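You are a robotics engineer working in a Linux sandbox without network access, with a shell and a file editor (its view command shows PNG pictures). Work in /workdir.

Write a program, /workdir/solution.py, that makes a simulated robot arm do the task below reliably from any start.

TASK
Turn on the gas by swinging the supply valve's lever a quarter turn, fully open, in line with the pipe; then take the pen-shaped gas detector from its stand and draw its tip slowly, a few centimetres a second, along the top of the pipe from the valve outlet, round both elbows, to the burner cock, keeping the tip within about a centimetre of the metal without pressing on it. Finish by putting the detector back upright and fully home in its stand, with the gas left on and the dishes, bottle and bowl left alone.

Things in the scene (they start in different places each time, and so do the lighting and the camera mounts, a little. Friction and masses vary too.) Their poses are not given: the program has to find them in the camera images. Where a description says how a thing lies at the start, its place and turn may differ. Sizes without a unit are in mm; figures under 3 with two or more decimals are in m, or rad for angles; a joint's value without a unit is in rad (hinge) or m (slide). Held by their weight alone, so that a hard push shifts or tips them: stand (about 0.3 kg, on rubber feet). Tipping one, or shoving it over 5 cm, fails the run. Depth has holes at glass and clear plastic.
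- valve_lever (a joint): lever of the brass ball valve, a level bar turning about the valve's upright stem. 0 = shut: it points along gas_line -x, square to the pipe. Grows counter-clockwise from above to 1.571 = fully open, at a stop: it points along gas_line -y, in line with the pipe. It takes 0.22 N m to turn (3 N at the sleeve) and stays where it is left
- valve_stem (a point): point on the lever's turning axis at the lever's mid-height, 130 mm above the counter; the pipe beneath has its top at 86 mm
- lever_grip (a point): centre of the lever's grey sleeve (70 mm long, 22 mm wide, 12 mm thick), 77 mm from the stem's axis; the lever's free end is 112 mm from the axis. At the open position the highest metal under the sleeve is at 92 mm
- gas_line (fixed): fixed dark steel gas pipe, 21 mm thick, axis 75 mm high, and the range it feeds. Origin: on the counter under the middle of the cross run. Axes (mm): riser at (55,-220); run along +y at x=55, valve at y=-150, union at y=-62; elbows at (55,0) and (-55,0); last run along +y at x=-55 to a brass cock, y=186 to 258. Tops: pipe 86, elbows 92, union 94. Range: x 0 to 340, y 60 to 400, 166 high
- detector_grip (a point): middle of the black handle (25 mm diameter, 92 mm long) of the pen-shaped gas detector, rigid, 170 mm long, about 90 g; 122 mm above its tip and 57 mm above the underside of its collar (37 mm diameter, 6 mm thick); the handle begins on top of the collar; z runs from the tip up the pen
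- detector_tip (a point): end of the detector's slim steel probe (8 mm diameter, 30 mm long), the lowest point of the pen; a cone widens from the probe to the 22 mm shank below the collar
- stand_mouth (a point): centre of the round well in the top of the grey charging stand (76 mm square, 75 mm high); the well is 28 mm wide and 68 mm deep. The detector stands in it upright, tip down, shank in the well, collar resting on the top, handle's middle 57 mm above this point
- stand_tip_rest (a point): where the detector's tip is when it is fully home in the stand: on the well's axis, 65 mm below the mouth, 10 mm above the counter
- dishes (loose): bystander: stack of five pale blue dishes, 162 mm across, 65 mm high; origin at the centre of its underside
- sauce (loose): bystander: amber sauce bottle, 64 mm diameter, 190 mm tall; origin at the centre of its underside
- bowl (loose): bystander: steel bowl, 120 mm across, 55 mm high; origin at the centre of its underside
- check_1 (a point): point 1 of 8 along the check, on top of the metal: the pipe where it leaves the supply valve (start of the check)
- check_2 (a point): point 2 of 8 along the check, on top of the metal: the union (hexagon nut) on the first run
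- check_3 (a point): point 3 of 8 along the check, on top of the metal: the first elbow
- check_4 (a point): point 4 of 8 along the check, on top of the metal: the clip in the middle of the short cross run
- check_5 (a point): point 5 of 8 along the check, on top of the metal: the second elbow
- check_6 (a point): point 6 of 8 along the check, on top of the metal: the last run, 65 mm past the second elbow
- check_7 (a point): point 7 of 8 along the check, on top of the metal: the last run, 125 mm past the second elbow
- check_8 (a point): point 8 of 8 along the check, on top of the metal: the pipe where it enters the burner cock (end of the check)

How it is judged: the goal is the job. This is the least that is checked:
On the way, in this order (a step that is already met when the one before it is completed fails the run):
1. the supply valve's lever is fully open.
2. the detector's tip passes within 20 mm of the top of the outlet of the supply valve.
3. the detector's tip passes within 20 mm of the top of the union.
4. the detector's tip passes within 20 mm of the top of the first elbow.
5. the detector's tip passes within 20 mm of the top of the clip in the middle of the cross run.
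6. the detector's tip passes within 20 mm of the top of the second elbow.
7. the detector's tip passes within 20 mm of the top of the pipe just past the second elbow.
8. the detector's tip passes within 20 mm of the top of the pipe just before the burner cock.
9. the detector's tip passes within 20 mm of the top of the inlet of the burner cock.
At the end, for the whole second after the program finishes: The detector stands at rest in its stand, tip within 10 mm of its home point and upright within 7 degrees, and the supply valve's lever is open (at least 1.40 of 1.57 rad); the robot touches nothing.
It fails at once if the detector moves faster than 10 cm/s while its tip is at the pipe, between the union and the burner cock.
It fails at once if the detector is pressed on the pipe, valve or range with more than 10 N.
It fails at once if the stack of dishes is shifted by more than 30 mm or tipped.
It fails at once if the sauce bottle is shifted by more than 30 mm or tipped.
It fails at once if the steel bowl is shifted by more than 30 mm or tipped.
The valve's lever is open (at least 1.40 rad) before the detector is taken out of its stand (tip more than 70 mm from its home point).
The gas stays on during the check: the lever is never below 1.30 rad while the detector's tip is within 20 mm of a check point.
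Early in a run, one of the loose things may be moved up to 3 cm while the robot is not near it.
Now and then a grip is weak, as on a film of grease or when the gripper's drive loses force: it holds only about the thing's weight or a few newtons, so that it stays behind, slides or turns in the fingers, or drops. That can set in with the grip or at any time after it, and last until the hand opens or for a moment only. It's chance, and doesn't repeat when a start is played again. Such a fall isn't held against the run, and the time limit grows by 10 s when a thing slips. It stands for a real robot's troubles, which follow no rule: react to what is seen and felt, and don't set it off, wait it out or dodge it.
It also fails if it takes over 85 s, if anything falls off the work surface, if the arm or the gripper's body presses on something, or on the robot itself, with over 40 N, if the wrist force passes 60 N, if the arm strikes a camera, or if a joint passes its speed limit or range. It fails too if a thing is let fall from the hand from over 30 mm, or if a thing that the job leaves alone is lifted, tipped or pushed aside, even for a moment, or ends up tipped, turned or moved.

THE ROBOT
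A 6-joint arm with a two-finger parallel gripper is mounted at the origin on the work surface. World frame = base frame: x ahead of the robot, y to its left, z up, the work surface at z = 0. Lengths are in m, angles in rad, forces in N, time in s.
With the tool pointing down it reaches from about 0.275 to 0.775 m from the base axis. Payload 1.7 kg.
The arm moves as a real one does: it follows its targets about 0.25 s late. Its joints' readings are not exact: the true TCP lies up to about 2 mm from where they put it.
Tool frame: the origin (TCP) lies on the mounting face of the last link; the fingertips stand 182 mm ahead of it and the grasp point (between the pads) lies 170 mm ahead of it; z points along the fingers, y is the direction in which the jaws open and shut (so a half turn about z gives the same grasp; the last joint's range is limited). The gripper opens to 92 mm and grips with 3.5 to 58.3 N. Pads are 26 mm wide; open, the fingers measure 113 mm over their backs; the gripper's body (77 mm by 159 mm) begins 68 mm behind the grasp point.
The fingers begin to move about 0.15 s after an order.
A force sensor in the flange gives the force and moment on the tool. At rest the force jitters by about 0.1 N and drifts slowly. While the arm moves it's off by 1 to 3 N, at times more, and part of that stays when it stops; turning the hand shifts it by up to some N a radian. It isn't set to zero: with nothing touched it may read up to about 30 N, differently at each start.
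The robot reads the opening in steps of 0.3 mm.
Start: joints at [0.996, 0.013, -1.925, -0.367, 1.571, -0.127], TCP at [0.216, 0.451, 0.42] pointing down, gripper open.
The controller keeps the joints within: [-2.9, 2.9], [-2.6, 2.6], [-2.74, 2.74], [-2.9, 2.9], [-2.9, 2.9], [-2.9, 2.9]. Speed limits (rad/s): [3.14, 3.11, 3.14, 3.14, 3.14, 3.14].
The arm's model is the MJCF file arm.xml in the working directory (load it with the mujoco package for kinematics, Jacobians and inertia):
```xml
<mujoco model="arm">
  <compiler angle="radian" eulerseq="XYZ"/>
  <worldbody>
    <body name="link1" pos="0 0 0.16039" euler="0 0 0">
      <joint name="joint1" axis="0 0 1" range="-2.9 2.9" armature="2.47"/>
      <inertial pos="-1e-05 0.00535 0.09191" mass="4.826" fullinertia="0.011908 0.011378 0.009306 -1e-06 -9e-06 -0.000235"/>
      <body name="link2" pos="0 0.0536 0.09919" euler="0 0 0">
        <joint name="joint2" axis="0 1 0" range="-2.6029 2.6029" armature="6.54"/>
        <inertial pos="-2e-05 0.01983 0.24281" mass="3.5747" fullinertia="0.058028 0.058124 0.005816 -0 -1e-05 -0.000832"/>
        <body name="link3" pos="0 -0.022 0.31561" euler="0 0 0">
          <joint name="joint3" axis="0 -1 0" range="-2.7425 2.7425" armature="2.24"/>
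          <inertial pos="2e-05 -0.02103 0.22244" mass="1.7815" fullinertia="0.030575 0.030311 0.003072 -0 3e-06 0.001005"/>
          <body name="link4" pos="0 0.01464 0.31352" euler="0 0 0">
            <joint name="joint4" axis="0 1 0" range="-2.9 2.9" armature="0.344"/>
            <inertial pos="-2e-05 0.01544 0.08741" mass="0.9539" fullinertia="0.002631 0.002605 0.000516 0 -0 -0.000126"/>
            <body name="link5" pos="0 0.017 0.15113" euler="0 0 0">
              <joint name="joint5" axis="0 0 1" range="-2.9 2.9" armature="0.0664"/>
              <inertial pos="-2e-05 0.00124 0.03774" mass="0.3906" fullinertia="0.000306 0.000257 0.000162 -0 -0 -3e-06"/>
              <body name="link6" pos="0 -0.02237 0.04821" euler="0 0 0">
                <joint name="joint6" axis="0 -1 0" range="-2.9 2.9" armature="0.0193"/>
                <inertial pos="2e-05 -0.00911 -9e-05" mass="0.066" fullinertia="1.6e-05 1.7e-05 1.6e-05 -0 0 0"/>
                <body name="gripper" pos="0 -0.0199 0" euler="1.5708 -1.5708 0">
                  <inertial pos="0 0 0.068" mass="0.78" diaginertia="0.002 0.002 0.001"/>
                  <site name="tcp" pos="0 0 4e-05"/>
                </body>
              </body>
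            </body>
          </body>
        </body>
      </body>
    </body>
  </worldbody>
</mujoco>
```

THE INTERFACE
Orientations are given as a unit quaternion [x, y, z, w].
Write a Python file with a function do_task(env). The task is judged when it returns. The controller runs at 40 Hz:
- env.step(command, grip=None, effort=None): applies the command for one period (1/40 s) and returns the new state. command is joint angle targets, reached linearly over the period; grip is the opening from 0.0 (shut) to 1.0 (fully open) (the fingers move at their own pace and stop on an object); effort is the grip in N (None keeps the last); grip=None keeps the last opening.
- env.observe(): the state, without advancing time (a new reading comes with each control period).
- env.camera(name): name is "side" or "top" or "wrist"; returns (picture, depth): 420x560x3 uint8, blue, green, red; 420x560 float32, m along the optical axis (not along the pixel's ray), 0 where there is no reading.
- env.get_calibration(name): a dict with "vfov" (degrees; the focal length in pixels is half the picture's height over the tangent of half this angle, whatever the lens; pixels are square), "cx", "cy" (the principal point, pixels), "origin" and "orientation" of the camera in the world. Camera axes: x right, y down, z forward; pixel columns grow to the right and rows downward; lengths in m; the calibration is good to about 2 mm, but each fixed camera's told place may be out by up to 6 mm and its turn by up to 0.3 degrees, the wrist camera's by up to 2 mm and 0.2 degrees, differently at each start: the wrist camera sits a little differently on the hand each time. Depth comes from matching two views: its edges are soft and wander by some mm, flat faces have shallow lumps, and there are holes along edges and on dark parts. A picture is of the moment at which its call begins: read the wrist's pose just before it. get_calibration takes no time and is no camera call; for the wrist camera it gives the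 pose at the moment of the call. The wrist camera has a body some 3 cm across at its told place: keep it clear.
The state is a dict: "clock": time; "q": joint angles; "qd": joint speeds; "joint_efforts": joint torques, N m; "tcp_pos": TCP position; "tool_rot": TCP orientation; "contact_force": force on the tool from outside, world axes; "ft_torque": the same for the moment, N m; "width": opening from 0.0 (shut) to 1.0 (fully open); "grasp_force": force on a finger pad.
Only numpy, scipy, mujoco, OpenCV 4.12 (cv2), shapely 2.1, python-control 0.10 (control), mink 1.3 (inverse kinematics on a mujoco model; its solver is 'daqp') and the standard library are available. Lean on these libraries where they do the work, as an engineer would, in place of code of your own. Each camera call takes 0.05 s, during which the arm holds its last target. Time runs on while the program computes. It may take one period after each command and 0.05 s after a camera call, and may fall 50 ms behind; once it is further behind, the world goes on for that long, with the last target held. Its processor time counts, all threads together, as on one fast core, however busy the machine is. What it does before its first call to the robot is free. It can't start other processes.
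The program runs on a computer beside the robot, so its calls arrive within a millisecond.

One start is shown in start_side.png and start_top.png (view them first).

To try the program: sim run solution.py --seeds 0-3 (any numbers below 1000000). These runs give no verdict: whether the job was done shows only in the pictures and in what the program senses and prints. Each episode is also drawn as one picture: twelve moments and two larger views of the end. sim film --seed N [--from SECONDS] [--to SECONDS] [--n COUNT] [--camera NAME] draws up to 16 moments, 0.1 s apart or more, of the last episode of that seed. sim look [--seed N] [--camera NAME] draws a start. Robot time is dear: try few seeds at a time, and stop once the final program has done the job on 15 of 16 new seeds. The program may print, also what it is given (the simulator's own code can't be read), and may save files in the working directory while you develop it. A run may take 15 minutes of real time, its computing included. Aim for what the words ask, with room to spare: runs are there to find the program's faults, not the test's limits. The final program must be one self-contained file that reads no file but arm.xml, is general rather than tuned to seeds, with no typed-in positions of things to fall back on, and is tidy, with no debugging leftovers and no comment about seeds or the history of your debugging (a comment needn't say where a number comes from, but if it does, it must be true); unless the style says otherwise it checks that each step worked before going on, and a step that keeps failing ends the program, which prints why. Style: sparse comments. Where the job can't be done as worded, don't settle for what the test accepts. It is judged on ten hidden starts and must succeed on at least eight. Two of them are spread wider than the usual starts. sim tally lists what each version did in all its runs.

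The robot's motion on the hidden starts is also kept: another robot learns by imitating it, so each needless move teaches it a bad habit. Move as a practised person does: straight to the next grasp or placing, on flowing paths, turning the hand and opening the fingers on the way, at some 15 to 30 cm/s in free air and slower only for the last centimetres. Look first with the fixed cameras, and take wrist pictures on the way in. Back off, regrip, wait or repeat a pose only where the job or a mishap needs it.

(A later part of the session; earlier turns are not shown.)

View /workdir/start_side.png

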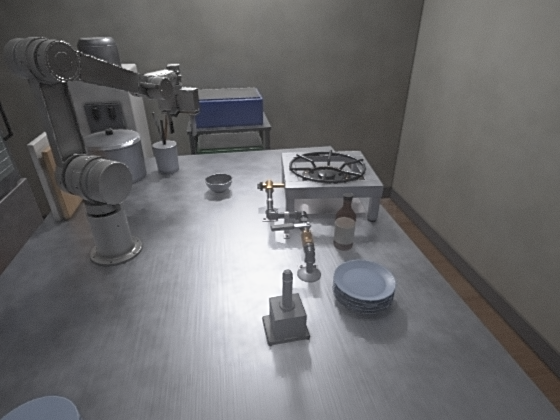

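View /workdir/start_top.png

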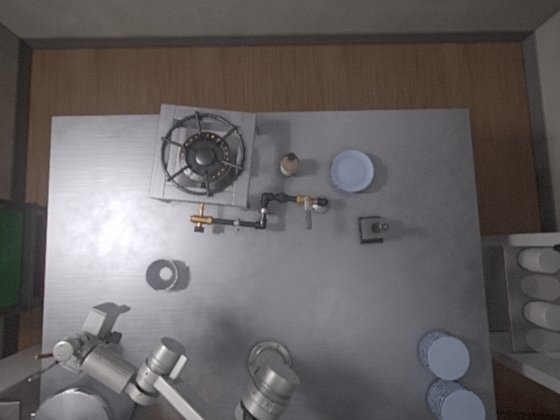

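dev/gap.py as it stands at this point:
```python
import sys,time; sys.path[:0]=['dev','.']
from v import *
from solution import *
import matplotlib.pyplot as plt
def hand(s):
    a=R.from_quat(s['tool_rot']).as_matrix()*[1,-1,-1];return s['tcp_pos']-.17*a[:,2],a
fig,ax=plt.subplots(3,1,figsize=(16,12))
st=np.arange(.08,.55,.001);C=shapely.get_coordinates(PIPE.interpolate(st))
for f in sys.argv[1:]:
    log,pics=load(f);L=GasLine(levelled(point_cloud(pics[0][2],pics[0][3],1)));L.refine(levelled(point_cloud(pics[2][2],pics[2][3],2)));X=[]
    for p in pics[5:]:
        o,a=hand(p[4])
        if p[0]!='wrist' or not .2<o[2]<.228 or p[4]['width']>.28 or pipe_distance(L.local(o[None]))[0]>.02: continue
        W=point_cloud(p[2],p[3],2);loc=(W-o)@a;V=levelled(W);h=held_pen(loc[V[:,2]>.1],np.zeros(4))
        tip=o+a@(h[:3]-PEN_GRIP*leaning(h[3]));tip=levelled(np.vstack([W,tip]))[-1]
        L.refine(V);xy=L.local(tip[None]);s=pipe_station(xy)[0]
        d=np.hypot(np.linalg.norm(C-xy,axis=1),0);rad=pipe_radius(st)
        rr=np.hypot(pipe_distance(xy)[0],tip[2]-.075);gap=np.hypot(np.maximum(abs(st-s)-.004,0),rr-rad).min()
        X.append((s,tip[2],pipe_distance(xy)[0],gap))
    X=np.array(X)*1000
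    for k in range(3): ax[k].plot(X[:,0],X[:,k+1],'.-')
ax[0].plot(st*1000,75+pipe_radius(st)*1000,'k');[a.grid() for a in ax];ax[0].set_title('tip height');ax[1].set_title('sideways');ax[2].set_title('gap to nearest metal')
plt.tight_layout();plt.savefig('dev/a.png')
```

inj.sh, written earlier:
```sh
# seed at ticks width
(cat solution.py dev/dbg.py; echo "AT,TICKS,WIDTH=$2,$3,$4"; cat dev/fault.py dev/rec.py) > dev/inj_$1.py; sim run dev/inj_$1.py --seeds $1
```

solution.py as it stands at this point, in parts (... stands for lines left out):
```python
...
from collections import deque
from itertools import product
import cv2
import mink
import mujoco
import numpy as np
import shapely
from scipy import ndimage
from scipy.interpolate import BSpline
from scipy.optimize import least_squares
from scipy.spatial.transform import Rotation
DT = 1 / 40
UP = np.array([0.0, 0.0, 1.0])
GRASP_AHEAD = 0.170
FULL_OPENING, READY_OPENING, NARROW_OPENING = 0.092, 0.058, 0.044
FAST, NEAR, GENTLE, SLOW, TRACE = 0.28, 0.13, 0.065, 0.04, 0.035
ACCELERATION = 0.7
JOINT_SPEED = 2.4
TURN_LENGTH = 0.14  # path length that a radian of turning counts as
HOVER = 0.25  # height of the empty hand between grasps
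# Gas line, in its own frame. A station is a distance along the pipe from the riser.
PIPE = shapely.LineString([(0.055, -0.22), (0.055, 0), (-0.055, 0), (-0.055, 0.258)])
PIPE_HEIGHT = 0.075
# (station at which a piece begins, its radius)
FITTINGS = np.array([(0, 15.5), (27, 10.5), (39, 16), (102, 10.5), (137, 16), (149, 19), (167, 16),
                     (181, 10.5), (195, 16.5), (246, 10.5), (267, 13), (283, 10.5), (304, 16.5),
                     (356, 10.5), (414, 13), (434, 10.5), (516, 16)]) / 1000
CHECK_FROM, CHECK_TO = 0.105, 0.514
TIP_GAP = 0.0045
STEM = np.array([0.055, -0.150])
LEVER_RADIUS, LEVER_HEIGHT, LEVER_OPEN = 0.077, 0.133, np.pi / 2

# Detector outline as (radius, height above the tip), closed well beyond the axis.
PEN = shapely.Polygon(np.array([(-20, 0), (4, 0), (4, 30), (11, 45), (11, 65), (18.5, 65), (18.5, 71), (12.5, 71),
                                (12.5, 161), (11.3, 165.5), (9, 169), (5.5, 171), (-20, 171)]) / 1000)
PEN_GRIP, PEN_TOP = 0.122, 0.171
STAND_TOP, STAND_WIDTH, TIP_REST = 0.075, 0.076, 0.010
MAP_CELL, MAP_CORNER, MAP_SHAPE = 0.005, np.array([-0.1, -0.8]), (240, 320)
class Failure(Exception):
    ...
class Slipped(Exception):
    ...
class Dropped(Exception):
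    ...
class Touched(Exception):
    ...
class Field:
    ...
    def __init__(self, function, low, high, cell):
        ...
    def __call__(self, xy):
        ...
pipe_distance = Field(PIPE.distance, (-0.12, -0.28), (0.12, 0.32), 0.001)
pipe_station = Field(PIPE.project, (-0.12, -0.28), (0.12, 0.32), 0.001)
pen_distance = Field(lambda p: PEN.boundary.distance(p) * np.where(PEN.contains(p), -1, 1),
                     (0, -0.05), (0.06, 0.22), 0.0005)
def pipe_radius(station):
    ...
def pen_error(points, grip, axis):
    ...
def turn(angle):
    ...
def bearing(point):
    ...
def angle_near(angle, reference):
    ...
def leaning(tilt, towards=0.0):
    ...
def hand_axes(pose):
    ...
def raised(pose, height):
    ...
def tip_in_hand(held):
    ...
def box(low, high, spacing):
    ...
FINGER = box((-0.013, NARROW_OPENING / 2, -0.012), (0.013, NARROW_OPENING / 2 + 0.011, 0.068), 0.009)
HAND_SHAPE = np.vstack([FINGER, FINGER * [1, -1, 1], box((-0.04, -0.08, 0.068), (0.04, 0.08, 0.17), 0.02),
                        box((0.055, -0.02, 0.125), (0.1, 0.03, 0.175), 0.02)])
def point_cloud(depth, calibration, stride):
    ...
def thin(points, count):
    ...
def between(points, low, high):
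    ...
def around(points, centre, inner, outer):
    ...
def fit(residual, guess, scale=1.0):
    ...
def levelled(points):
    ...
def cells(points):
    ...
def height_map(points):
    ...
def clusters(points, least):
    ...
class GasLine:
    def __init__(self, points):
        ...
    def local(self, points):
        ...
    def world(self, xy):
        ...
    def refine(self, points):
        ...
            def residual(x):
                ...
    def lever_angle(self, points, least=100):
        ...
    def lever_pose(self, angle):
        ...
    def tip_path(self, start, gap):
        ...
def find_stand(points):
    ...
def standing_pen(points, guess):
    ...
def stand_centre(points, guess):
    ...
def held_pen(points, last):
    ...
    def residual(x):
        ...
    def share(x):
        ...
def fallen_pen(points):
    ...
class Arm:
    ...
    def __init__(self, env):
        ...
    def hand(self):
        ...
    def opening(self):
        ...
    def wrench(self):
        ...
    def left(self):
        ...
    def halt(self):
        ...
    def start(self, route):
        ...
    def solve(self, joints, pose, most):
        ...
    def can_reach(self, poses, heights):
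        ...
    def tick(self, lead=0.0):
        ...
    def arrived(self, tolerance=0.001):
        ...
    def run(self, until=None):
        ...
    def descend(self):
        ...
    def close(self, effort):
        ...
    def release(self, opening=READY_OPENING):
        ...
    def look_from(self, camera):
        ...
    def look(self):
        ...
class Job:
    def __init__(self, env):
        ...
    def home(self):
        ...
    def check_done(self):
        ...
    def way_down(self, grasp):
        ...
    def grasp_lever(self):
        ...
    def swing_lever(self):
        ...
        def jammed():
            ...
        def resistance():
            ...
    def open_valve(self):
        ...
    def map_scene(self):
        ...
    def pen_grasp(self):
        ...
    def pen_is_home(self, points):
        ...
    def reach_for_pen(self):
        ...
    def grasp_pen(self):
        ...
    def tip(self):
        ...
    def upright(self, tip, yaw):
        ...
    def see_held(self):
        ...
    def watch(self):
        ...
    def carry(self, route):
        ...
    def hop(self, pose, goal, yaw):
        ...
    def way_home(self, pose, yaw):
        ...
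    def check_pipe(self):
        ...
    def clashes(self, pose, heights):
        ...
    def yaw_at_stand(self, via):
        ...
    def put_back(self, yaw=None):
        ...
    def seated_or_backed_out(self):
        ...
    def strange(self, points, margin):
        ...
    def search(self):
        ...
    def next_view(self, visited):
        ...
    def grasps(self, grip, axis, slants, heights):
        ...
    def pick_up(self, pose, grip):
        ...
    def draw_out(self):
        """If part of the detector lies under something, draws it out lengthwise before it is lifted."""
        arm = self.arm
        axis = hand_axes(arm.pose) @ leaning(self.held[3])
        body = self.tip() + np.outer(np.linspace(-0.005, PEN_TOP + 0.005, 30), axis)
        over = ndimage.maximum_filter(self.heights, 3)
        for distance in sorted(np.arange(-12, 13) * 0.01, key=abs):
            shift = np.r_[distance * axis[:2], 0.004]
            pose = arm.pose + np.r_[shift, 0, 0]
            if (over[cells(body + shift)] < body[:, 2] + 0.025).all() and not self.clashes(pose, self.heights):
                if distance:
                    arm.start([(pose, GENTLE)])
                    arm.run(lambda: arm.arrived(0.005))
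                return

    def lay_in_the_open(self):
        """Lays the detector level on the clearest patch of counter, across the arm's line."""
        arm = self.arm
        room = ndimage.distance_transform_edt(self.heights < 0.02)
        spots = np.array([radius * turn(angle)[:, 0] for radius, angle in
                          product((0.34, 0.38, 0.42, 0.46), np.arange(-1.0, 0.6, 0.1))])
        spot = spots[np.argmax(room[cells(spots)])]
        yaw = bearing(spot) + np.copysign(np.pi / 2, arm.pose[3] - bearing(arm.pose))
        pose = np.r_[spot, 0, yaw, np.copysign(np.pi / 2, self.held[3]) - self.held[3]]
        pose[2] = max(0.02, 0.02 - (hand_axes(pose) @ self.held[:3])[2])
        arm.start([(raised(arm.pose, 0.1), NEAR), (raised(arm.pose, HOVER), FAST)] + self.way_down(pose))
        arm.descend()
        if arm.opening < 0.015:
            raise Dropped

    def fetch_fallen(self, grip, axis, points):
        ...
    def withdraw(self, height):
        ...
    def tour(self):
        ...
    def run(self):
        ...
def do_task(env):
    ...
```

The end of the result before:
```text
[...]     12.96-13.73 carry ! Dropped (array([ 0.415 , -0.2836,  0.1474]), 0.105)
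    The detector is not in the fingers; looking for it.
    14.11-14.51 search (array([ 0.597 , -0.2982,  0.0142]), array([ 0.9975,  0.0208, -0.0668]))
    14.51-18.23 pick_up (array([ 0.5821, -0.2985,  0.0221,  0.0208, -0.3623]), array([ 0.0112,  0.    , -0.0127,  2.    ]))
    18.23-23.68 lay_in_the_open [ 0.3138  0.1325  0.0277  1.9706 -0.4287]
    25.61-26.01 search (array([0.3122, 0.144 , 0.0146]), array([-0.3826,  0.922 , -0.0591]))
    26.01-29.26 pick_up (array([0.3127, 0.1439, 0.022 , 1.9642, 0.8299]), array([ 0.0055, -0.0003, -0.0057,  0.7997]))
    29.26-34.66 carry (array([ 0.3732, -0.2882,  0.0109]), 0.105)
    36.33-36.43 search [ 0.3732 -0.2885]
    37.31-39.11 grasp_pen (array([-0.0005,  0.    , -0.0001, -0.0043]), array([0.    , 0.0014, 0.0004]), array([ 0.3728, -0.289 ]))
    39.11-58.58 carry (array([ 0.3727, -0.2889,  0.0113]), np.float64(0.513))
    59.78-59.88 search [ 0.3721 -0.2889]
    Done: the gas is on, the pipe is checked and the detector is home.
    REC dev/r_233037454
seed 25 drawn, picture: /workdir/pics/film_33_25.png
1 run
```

```bash
cd /workdir; python dev/gap.py 231737012 231719618 232034824 233037454; cat > dev/t8.py <<'E'
exec(open('dev/cover.py').read().split('fig,ax')[0])
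e=Env('233037454');j=Job(e);j.line.origin,j.line.yaw=np.array([.5968,-.1351]),-.125;j.map_scene()
e.st=[l[3] for l in e.log if l[3]['clock']>18.2][0];j.arm=arm=Arm(e);j.held=np.array([.0112,0,-.0127,2.])
axis = hand_axes(arm.pose) @ leaning(j.held[3]);body = j.tip() + np.outer(np.linspace(0, PEN_TOP, 30), axis)
for d in np.arange(-12,3)*.01:
    sh=np.r_[d*axis[:2],.004];print(round(d,2),[(o[cells(body+sh)]>body[:,2]+.025).sum() for o in(j.heights,ndimage.maximum_filter(j.heights,3))],j.clashes(arm.pose+np.r_[sh,0,0],j.heights))
E
python dev/t8.py
```

View /workdir/dev/a.png

```text
-0.12 [np.int64(4), np.int64(6)] 3
-0.11 [np.int64(3), np.int64(6)] 0
-0.1 [np.int64(3), np.int64(6)] 0
-0.09 [np.int64(4), np.int64(5)] 0
-0.08 [np.int64(2), np.int64(4)] 0
-0.07 [np.int64(0), np.int64(2)] 0
-0.06 [np.int64(0), np.int64(0)] 0
-0.05 [np.int64(0), np.int64(0)] 0
-0.04 [np.int64(0), np.int64(1)] 0
-0.03 [np.int64(2), np.int64(2)] 0
-0.02 [np.int64(3), np.int64(4)] 0
-0.01 [np.int64(5), np.int64(6)] 0
0.0 [np.int64(6), np.int64(7)] 0
0.01 [np.int64(6), np.int64(9)] 3
0.02 [np.int64(6), np.int64(9)] 18
```

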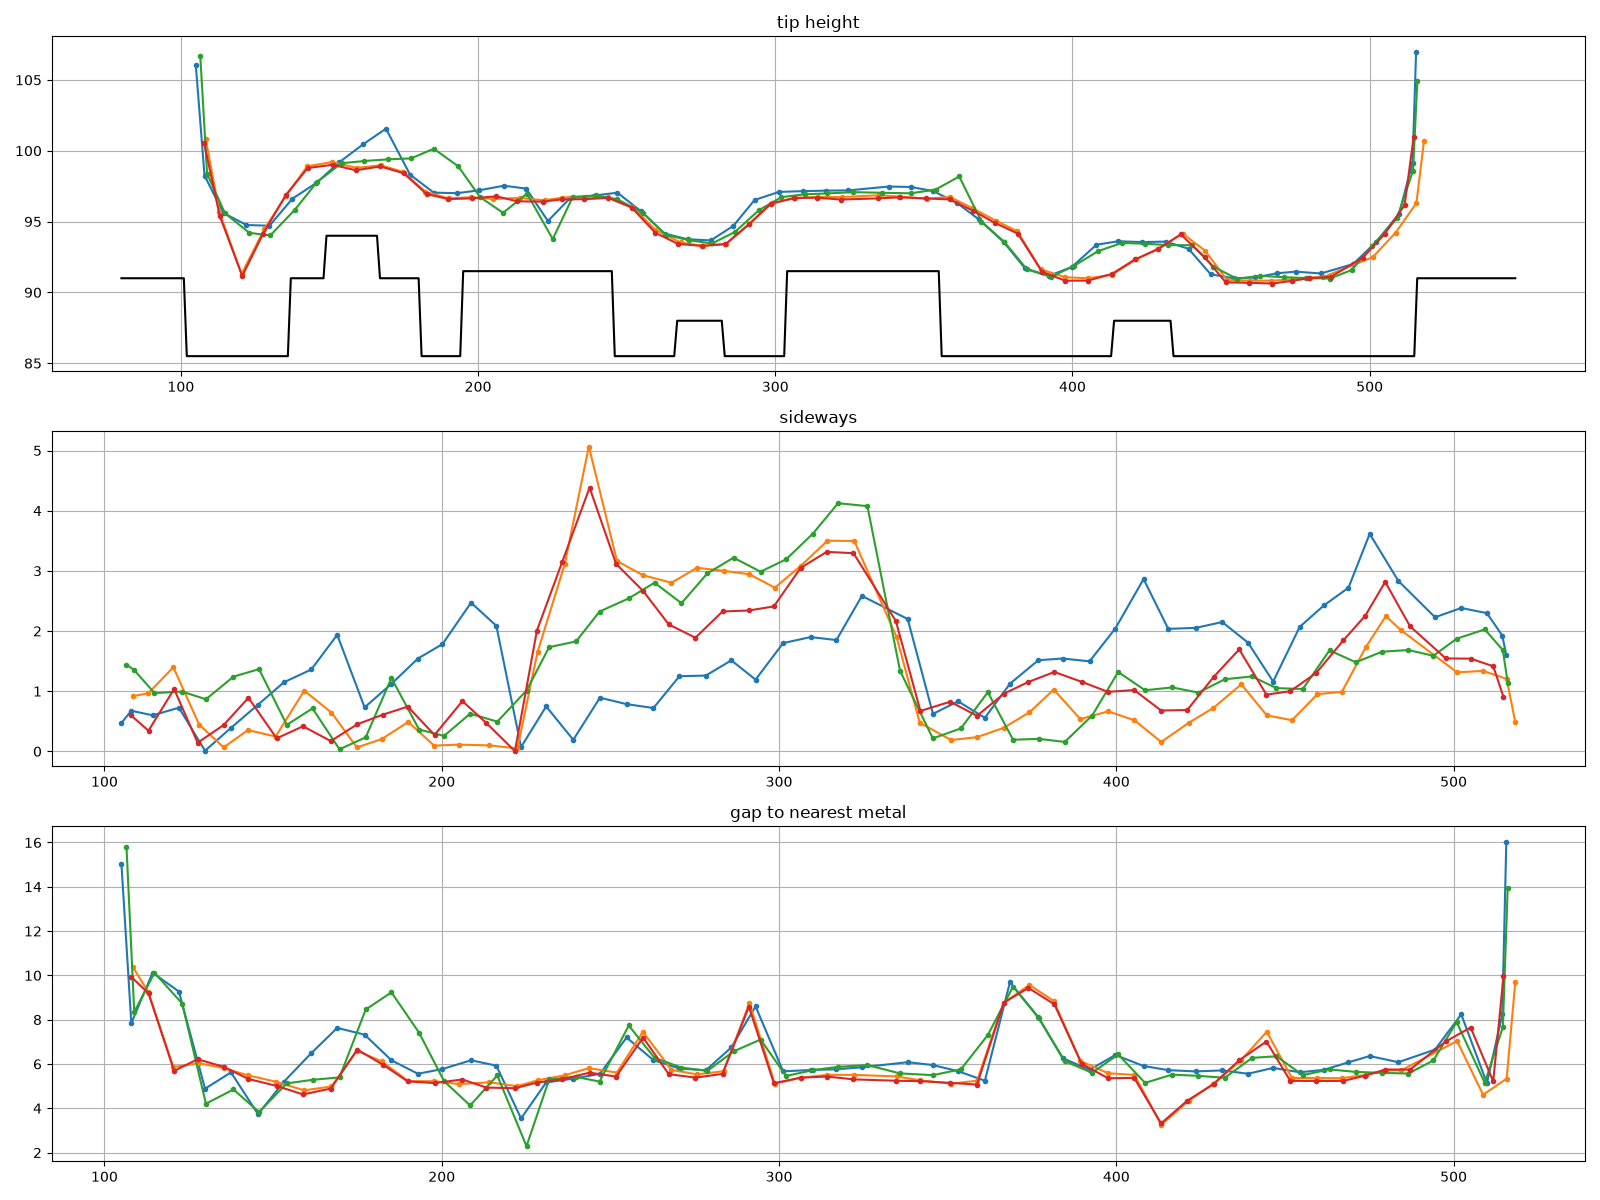

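```bash
cd /workdir; python - <<'E'
s=open('solution.py').read()
def rep(a,b,n=1):
    global s
    assert s.count(a)==n,a
    s=s.replace(a,b)
a=s.index("        body = self.tip() + np.outer");b=s.index("    def lay_in")
s=s[:a]+'''        body = self.tip() + np.outer(np.linspace(0, PEN_TOP, 30), axis)
        over = ndimage.maximum_filter(self.heights, 3)

        def cost(shift):
            covered = np.sum(over[cells(body + shift[:3])] > body[:, 2] + 0.025)
            return covered + self.clashes(arm.pose + shift, self.heights) + np.linalg.norm(shift)

        shift = min((np.r_[0.01 * step * axis[:2], 0.004, 0, 0] for step in range(-12, 13)), key=cost)
        if shift[:2].any():
            arm.start([(arm.pose + shift, GENTLE)])
            arm.run(lambda: arm.arrived(0.005))

'''+s[b:]
rep("CHECK_FROM, CHECK_TO = 0.105, 0.514","CHECK_FROM, CHECK_TO = 0.102, 0.516")
open('solution.py','w').write(s)
E
bash dev/inj.sh 25 1.7 24 45; sed -n '/^class Job/,$p' solution.py; awk 'length>120' solution.py; python -m pyflakes solution.py
```

```text
seed 25: ran (62.53 s, 0.35 s of it while the program computed)
  peaks (forces smoothed over 0.04 s; joint_speed as a share of its limit): {'wrist_N': 14.45, 'joint_speed': 0.58}
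  printed:
    5.40-7.60 swing_lever 1.616
    lever 1.5758046369841687
    0.00-8.47 open_valve (array([ 0.5966, -0.1353]), np.float64(-0.125), array([ 0.3705, -0.2846]))
    9.68-11.43 grasp_pen (array([-0.0003,  0.    , -0.0001, -0.005 ]), array([0.    , 0.002 , 0.0005]), array([ 0.373 , -0.2883]))
    INJECT 12.65
    12.90-13.00 watch ! Slipped (array([-0.0014,  0.0037, -0.0636, -0.007 ]), array([ 0.4305, -0.2848,  0.1034]), 0.102)
    11.43-13.00 carry ! Slipped (array([ 0.4305, -0.2848,  0.1034]), 0.102)
    The detector slipped; taking it back to the stand.
    13.00-13.78 carry ! Dropped (array([ 0.4151, -0.2841,  0.1473]), 0.102)
    The detector is not in the fingers; looking for it.
    14.15-14.55 search (array([ 0.5979, -0.3045,  0.0144]), array([ 0.9965,  0.0562, -0.062 ]))
    14.55-19.25 pick_up (array([ 0.5332, -0.3081,  0.0261,  0.0563, -0.3672]), array([ 0.0112,  0.    , -0.0125,  2.    ]))
    19.25-24.55 lay_in_the_open [ 0.3132  0.1324  0.0267  1.9708 -0.4292]
    26.50-26.90 search (array([0.3069, 0.1471, 0.0145]), array([-0.3851,  0.9211, -0.057 ]))
    26.90-30.18 pick_up (array([0.3075, 0.147 , 0.022 , 1.9668, 0.8278]), array([ 0.0053, -0.0001, -0.0058,  0.8065]))
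    30.18-35.58 carry (array([ 0.3731, -0.2884,  0.0109]), 0.102)
    37.25-37.35 search [ 0.3736 -0.2885]
    38.23-40.02 grasp_pen (array([-0.0004,  0.    , -0.0001, -0.0068]), array([0.    , 0.0016, 0.0003]), array([ 0.373 , -0.2889]))
    40.02-59.67 carry (array([ 0.3729, -0.2888,  0.0113]), np.float64(0.516))
    60.88-60.98 search [ 0.3723 -0.2892]
    Done: the gas is on, the pipe is checked and the detector is home.
    REC dev/r_234315638
seed 25 drawn, picture: /workdir/pics/film_34_25.png
1 run
class Job:
    def __init__(self, env):
        self.arm = Arm(env)
        points = self.arm.look_from("top")
        self.line = GasLine(points)
        self.lever = self.line.lever_angle(points, least=15)
        self.stand = find_stand(points)
        if self.lever is None or self.stand is None:
            raise Failure("the lever or the detector is not in the picture")
        # The scene is kept in the gas line's frame, so that it gains from each closer look at the line.
        scene = around(between(points, 0.012, 0.22), np.zeros(2), 0.12, 1.2)
        xy = self.line.local(scene)
        pen = (np.hypot(*(scene[:, :2] - self.stand).T) < 0.06) & (scene[:, 2] > STAND_TOP + 0.005)
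        lever = (np.hypot(*(xy - STEM).T) < 0.125) & (xy[:, 0] < STEM[0] - 0.022) & (xy[:, 1] < -0.1)
        self.scene = np.c_[xy, scene[:, 2]][~pen & ~lever]
        self.heights = None
        self.checked = CHECK_FROM
        self.gap = TIP_GAP
        self.held = None  # the detector's (x, y, z, tilt) in the hand frame

    @property
    def home(self):
        return np.r_[self.stand, TIP_REST]

    @property
    def check_done(self):
        return self.checked > CHECK_TO - 0.006

    def way_down(self, grasp):
        route = [(raised(grasp, grasp[2] + 0.045), NEAR), (grasp, SLOW)]
        overhead = np.linalg.norm(self.arm.pose[:2] - grasp[:2]) < 0.018
        return route if overhead else [(raised(grasp, HOVER), FAST)] + route

    # The valve

    def grasp_lever(self):
        arm, line = self.arm, self.line
        arm.grip = READY_OPENING / FULL_OPENING
        arm.start(self.way_down(line.lever_pose(self.lever)))
        seen = []
        for left in (0.16, 0.065):
            arm.run(lambda: arm.left < left)
            seen.append(between(arm.look()[0], 0.06, 0.15))
            line.refine(np.vstack(seen))
            angle = line.lever_angle(seen[-1])
            self.lever = self.lever if angle is None else angle
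            arm.start(self.way_down(line.lever_pose(self.lever)))
        return arm.descend() and arm.close(6)

    def swing_lever(self):
        """Follows the lever's arc until the stop is felt."""
        arm, line = self.arm, self.line
        arm.start([(line.lever_pose(angle), np.interp(LEVER_OPEN - angle, [0.03, 0.3], [0.035, 0.2]))
                   for angle in np.linspace(self.lever, LEVER_OPEN + 0.12, 24)[1:]])
        rest = arm.wrench

        def jammed():
            return np.linalg.norm((arm.wrench - rest)[:3]) > 25

        def resistance():
            load, (x, y) = arm.wrench - sliding, arm.hand()[0][:2] - line.world(STEM)
            return y * load[0] - x * load[1] - load[5]

        arm.run(lambda: jammed() or arm.hand()[1][:2, 0] @ turn(line.yaw)[:, 0] < 0.12)
        sliding = arm.wrench
        arm.run(lambda: jammed() or resistance() > 0.25)
        arm.halt()

    def open_valve(self):
        arm = self.arm
        for _ in range(3):
            if self.grasp_lever():
                self.swing_lever()
            arm.release()
            arm.start([(raised(arm.pose, HOVER), FAST)] + self.way_down(self.pen_grasp()))
            arm.run(lambda: arm.hand()[0][2] > LEVER_HEIGHT + 0.03)
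            angle = self.line.lever_angle(arm.look()[0])
            if angle is None:
                angle = self.line.lever_angle(arm.look_from("top"), least=15)
            if angle is not None and angle > LEVER_OPEN - 0.07:
                return
            print("The valve is not fully open; taking the lever again.")
            self.lever = self.lever if angle is None else angle
        raise Failure("the valve does not open")

    def map_scene(self):
        lever = self.line.world(STEM + box((-0.012, -0.115), (0.012, 0.012), 0.004))
        points = np.r_[np.c_[self.line.world(self.scene[:, :2]), self.scene[:, 2]],
                       np.c_[lever, np.full(len(lever), 0.14)]]
        heights = ndimage.grey_closing(height_map(points), 3)
        # Only the cap of the bottle shows, so whatever is that tall is widened.
        self.heights = np.maximum(heights, ndimage.maximum_filter(heights * (heights > 0.18), 9))

    # The detector in its stand

    def pen_grasp(self):
        yaw = np.clip(self.arm.pose[3], bearing(self.stand) - 1.9, bearing(self.stand) + 1.9)
        return np.r_[self.stand, TIP_REST + PEN_GRIP, yaw, 0]

    def pen_is_home(self, points):
        found = standing_pen(points, self.stand)
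        if found is not None:
            self.stand = found
        return found is not None

    def reach_for_pen(self):
        """Finishes the route to the standing detector, correcting it from wrist pictures."""
        arm, grasp, seen = self.arm, self.pen_grasp(), False
        grasp[3] = arm.path[-1, 3]
        for left in (0.15, 0.08) if arm.left > 0.13 else (0.08,):
            arm.run(lambda: arm.left < left)
            seen |= self.pen_is_home(arm.look()[0])
            grasp[:2] = self.stand
            arm.start(self.way_down(grasp))
        return seen

    def grasp_pen(self):
        arm = self.arm
        if not (arm.descend() and arm.close(20)):
            raise Dropped
        self.held = np.zeros(4)
        self.held = self.see_held()
        # The jaws centre it and the stand sets its height, so any offset seen in these is the camera's error.
        position, axes = arm.hand()
        error = np.clip([0, self.held[1], self.held[2] + position[2] - TIP_REST - PEN_GRIP], -0.004, 0.004)
        arm.camera_error += error
        self.held[:3] -= error
        self.stand = self.stand - (axes @ error)[:2]

    # The detector in the hand

    def tip(self):
        position, axes = self.arm.hand()
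        return position + axes @ tip_in_hand(self.held)

    def upright(self, tip, yaw):
        """The hand's pose that holds the detector upright with its tip here."""
        pose = np.r_[tip, yaw, -self.held[3] if abs(self.held[3]) > 0.02 else 0]
        pose[:3] -= hand_axes(pose) @ tip_in_hand(self.held)
        return pose

    def see_held(self):
        points, local = self.arm.look()
        counter = points[:, 2] < 0.005
        stand = (points[:, 2] < STAND_TOP + 0.004) & (np.hypot(*(points[:, :2] - self.stand).T) < 0.055)
        held = held_pen(local[~counter & ~stand], self.held)
        return self.held if held is None else held

    def watch(self):
        held = self.see_held()
        if np.linalg.norm(tip_in_hand(held) - tip_in_hand(self.held)) > 0.003:
            self.held, self.arm.effort = held, 55
            if self.tip()[2] < 0.14 and self.arm.pose[2] < self.arm.hand()[0][2]:
                self.arm.halt()
            raise Slipped
        tip = self.tip()
        xy = self.line.local(tip[None])
        station = pipe_station(xy)[0]
        if tip[2] < 0.115 and pipe_distance(xy)[0] < 0.008 and station < self.checked + 0.04:
            self.checked = max(self.checked, station)

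    def carry(self, route):
        """Follows the route, watching the detector in the fingers and feeling for contact."""
        arm = self.arm
        arm.start(route)
        history, ticks = deque(maxlen=20), 0
        while not arm.arrived(0.0015):
            ticks += 1
            if ticks % 6:
                arm.tick()
            else:
                self.watch()
            if arm.opening < 0.015:
                raise Dropped
            if np.linalg.norm(arm.velocity[3:]) > 0.2:
                history.clear()
            history.append(arm.wrench)
            if len(history) == history.maxlen and self.tip()[2] < 0.12:
                recent = np.array(history)
                load = recent[-2:].mean(0) - np.median(recent[:12], axis=0)
                if np.linalg.norm(self.tip()[:2] - self.stand) < 0.03:
                    touched = load[2] > 5 and arm.velocity[2] <= 0
                else:
                    touched = load[2] > 3.5 or np.linalg.norm(load[3:5]) > 0.3
                if touched:
                    arm.halt()
                    self.watch()
                    raise Touched

    def hop(self, pose, goal, yaw):
        """From a pose up, across and to above the tip's goal, clear of whatever lies between."""
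        tip = pose[:3] + hand_axes(pose) @ tip_in_hand(self.held)
        below = ndimage.maximum_filter(self.heights, 17)[cells(np.linspace(tip, goal, 60))]
        height = max(0.17, below.max() + 0.03)
        at_pipe = pipe_distance(self.line.local(tip[None]))[0] < 0.055
        clear, speed = (0.14, GENTLE) if at_pipe else (0.09, NEAR)
        route = []
        if tip[2] < clear - 0.01:
            route += [(raised(pose, pose[2] + share * (clear - tip[2])), speed) for share in (0.6, 1)]
        if tip[2] < height - 0.02:
            route += [(raised(pose, height + PEN_GRIP), FAST)]
        return route + [(self.upright(raised(goal, height), yaw), FAST)]

    def way_home(self, pose, yaw):
        tip = pose[:3] + hand_axes(pose) @ tip_in_hand(self.held)
        off = np.linalg.norm(tip[:2] - self.stand)
        route = self.hop(pose, self.home, yaw) if off > 0.03 else []
        stages = [(0.10, NEAR), (0.07, 0.08)] if route or tip[2] > STAND_TOP - 0.005 else []
        return route + [(self.upright(raised(self.home, z), yaw), speed) for z, speed in stages + [(TIP_REST, SLOW)]]

    def check_pipe(self):
        """Out to the pipe, along what is still unchecked, and home, in one movement."""
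        arm = self.arm
        yaw = arm.pose[3]
        for _ in range(4):
            tips = self.line.tip_path(max(CHECK_FROM, self.checked - 0.01), self.gap)
            if np.linalg.norm(self.tip() - tips[0]) > 0.04:
                route = self.hop(arm.pose, tips[0], yaw) + [(self.upright(tips[0] + 0.04 * UP, yaw), GENTLE),
                                                            (self.upright(tips[0] + 0.012 * UP, yaw), 0.05)]
            else:
                route = [(arm.pose + [0, 0, 0.008, 0, 0], SLOW)]
            route += [(self.upright(tip, yaw), TRACE) for tip in tips]
            try:
                return self.carry(route + self.way_home(route[-1][0], yaw))
            except Touched:
                if self.check_done:
                    raise
                print("The tip touched the pipe; going on a little higher.")
                self.gap += 0.002
        raise Failure("the tip keeps touching the pipe")

    def clashes(self, pose, heights):
        points = pose[:3] + HAND_SHAPE @ hand_axes(pose).T
        return np.sum(points[:, 2] < heights[cells(points)] + 0.002)

    def yaw_at_stand(self, via):
        """A heading in which the hand, leaning as the grip demands, fits at the stand."""
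        yaw = via[-1][3] if via else self.arm.pose[3]
        if abs(self.held[3]) < 0.3:
            return np.clip(yaw, bearing(self.stand) - 2.3, bearing(self.stand) + 2.3)
        near, wide = (ndimage.maximum_filter(self.heights, size) for size in (5, 21))
        options = bearing(self.stand) + np.arange(-2.4, 2.5, 0.4)
        for option in sorted(options, key=lambda option: abs(option - yaw)):
            poses = [self.upright(raised(self.home, z), option) for z in (0.18, TIP_REST)]
            if not self.clashes(poses[1], near) and self.arm.can_reach(via + poses, wide):
                return option
        return None

    def put_back(self, yaw=None):
        """Takes the detector home from wherever it is, following it if it goes on slipping."""
        arm, refusals, tilt = self.arm, 0, self.held[3]
        deadline = arm.state["clock"] + 20
        while refusals < 3 and arm.state["clock"] < deadline:
            if yaw is None or abs(self.held[3] - tilt) > 0.2:
                yaw, tilt = self.yaw_at_stand([]), self.held[3]
            if yaw is None:
                raise Failure("the detector lies in the fingers so that it can't be stood up")
            try:
                return self.carry(self.way_home(arm.pose, yaw))
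            except Slipped:
                pass
            except Touched:
                refusals += 1
                if self.seated_or_backed_out():
                    return
        raise Failure("the detector does not go into its stand")

    def seated_or_backed_out(self):
        arm, tip = self.arm, self.tip()
        if np.linalg.norm(tip[:2] - self.stand) > 0.03:
            return False
        if tip[2] < TIP_REST + 0.005:
            return True
        print("The detector missed the well; looking for it again.")
        arm.start([(arm.pose + [0, 0, 0.12 - tip[2], 0, 0], NEAR)])
        arm.run()
        centre = stand_centre(arm.look()[0], self.stand)
        self.stand = self.stand if centre is None else centre
        return False

    # The detector after a fall

    def strange(self, points, margin):
        """The points that stand out above the scene as it was."""
        points = around(between(points, 0, 0.19), np.zeros(2), 0.25, 0.9)
        return points[points[:, 2] > ndimage.maximum_filter(self.heights, 3)[cells(points)] + margin]

    def search(self):
        """Looks until the detector lies still; None if it is home in its stand."""
        arm, last, visited = self.arm, None, [self.arm.pose]
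        for _ in range(10):
            points = arm.look()[0]
            if self.pen_is_home(points):
                return None
            pen = fallen_pen(self.strange(points, 0.007))
            if pen and last and np.linalg.norm(pen[0] - last[0]) < 0.002:
                return *pen, points
            last = pen
            if pen is None and (view := self.next_view(visited)) is not None:
                visited.append(view)
                arm.start([(view, FAST)])
                arm.run()
            else:
                for _ in range(8):
                    arm.tick()
        raise Failure("the fallen detector can't be found")

    def next_view(self, visited):
        """A pose over something new that the top camera shows near the place of the fall."""
        points = around(self.strange(self.arm.look_from("top"), 0.012), visited[0], 0, 0.4)
        for group in clusters(points, 30):
            spot = group[:, :2].mean(0)
            spot = turn(np.clip(bearing(spot), -1.3, 1.0))[:, 0] * np.clip(np.hypot(*spot), 0.36, 0.72)
            view = np.r_[spot, HOVER + 0.03, np.clip(self.arm.pose[3], bearing(spot) - 1.9, bearing(spot) + 1.9), 0]
            if all(np.linalg.norm(spot - pose[:2]) > 0.05 for pose in visited):
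                return view
        return None

    def grasps(self, grip, axis, slants, heights):
        """The reachable grasps of a fallen detector, best first; `held` is set to match each in turn."""
        near, wide = (ndimage.maximum_filter(heights, size) for size in (2, 21))
        options = []
        for side, slant, along in product((1, -1), slants, (0, 0.015, -0.015, 0.03, -0.03)):
            yaw = angle_near(bearing(side * axis), bearing(grip))
            pose = np.r_[grip + along * axis, yaw, side * (np.arccos(axis[2]) - slant)]
            pose[2] = max(pose[2], 0.008 + 0.012 * np.cos(pose[4]) + 0.008 * abs(np.sin(pose[4])))
            if not self.clashes(pose, near):
                cost = abs(slant - slants[0]) + 15 * abs(along) + 0.1 * abs(yaw - self.arm.pose[3])
                options.append((cost, pose, side * slant))
        for _, pose, tilt in sorted(options, key=lambda option: option[0]):
            if self.arm.can_reach([raised(pose, HOVER + 0.03), pose], wide):
                self.held = np.r_[(grip - pose[:3]) @ hand_axes(pose), tilt]
                yield pose

    def pick_up(self, pose, grip):
        arm = self.arm
        arm.grip = NARROW_OPENING / FULL_OPENING
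        arm.start([(raised(pose, HOVER + 0.03), FAST), (raised(pose, 0.2), FAST)] + self.way_down(pose)[-2:])
        arm.run(lambda: arm.left < 0.07)
        closer = fallen_pen(self.strange(arm.look()[0], 0.007))
        if closer and np.linalg.norm(closer[0] - grip) < 0.02:
            pose[:2] += (closer[0] - grip)[:2]
            arm.start(self.way_down(pose)[-2:])
        if not (arm.descend() and arm.close(30)):
            raise Dropped
        self.held = self.see_held()
        self.draw_out()

    def draw_out(self):
        """If part of the detector lies under something, draws it out lengthwise before it is lifted."""
        arm = self.arm
        axis = hand_axes(arm.pose) @ leaning(self.held[3])
        body = self.tip() + np.outer(np.linspace(0, PEN_TOP, 30), axis)
        over = ndimage.maximum_filter(self.heights, 3)

        def cost(shift):
            covered = np.sum(over[cells(body + shift[:3])] > body[:, 2] + 0.025)
            return covered + self.clashes(arm.pose + shift, self.heights) + np.linalg.norm(shift)

        shift = min((np.r_[0.01 * step * axis[:2], 0.004, 0, 0] for step in range(-12, 13)), key=cost)
        if shift[:2].any():
            arm.start([(arm.pose + shift, GENTLE)])
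            arm.run(lambda: arm.arrived(0.005))

    def lay_in_the_open(self):
        """Lays the detector level on the clearest patch of counter, across the arm's line."""
        arm = self.arm
        room = ndimage.distance_transform_edt(self.heights < 0.02)
        spots = np.array([radius * turn(angle)[:, 0] for radius, angle in
                          product((0.34, 0.38, 0.42, 0.46), np.arange(-1.0, 0.6, 0.1))])
        spot = spots[np.argmax(room[cells(spots)])]
        yaw = bearing(spot) + np.copysign(np.pi / 2, arm.pose[3] - bearing(arm.pose))
        pose = np.r_[spot, 0, yaw, np.copysign(np.pi / 2, self.held[3]) - self.held[3]]
        pose[2] = max(0.02, 0.02 - (hand_axes(pose) @ self.held[:3])[2])
        arm.start([(raised(arm.pose, 0.1), NEAR), (raised(arm.pose, HOVER), FAST)] + self.way_down(pose))
        arm.descend()
        if arm.opening < 0.015:
            raise Dropped

    def fetch_fallen(self, grip, axis, points):
        """Takes it at a slant, so that the hand can stand it up; failing that, moves it to where that is possible."""
        others = between(points[pen_error(points, grip, axis) > 0.012], 0.012, 0.22)
        heights = np.maximum(self.heights, ndimage.median_filter(height_map(others), 3))
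        for pose in self.grasps(grip, axis, (0.8, 0.6, 0.95, 1.1), heights):
            yaw = self.yaw_at_stand([raised(pose, HOVER + 0.03)])
            if yaw is not None:
                self.pick_up(pose, grip)
                return self.put_back(yaw)
        for pose in self.grasps(grip, axis, (1.6, 1.4, 1.8, 1.2, 2.0, 1.0, 2.2), heights):
            self.pick_up(pose, grip)
            return self.lay_in_the_open()
        raise Failure("the fallen detector lies where the hand can't take it")

    # The whole

    def withdraw(self, height):
        """Lets go, rises and straightens the hand."""
        arm = self.arm
        arm.release(READY_OPENING if arm.pose[2] > 0.1 else NARROW_OPENING)
        if abs(arm.pose[4]) < 0.15:
            arm.start([(raised(arm.pose, max(arm.pose[2], height)), FAST)])
        else:
            top = raised(arm.pose, max(arm.pose[2], HOVER + 0.03))
            arm.start([(raised(top, max(arm.pose[2], 0.2)), FAST), (top, FAST), (top * [1, 1, 1, 1, 0], FAST)])
        arm.run(lambda: arm.arrived(0.005))

    def tour(self):
        """Takes the detector out and brings it home, gripping it afresh there after a slip."""
        arm = self.arm
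        for _ in range(4):
            self.grasp_pen()
            try:
                self.check_pipe()
            except Slipped:
                print("The detector slipped; taking it back to the stand.")
                self.put_back()
            except Touched:
                if not self.seated_or_backed_out():
                    self.put_back()
            if self.check_done or abs(arm.pose[4]) > 0.3:
                return
            arm.release()
            if not self.pen_is_home(arm.look()[0]):
                return
            arm.start([(self.pen_grasp(), NEAR)])
        raise Failure("the detector keeps slipping")

    def run(self):
        arm = self.arm
        self.open_valve()
        self.map_scene()
        fallen = None
        for _ in range(6):
            try:
                if fallen:
                    self.fetch_fallen(*fallen)
                elif self.reach_for_pen():
                    self.tour()
                self.withdraw(HOVER if fallen else 0.21)
            except Dropped:
                print("The detector is not in the fingers; looking for it.")
                arm.halt()
                self.withdraw(HOVER)
            fallen = self.search()
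            if not fallen:
                if self.check_done:
                    return
                arm.grip = READY_OPENING / FULL_OPENING
                arm.start(self.way_down(self.pen_grasp()))
        raise Failure("the detector keeps getting away")


def do_task(env):
    try:
        Job(env).run()
    except Failure as failure:
        print(f"Stopped: {failure}.")
    else:
        print("Done: the gas is on, the pipe is checked and the detector is home.")
```

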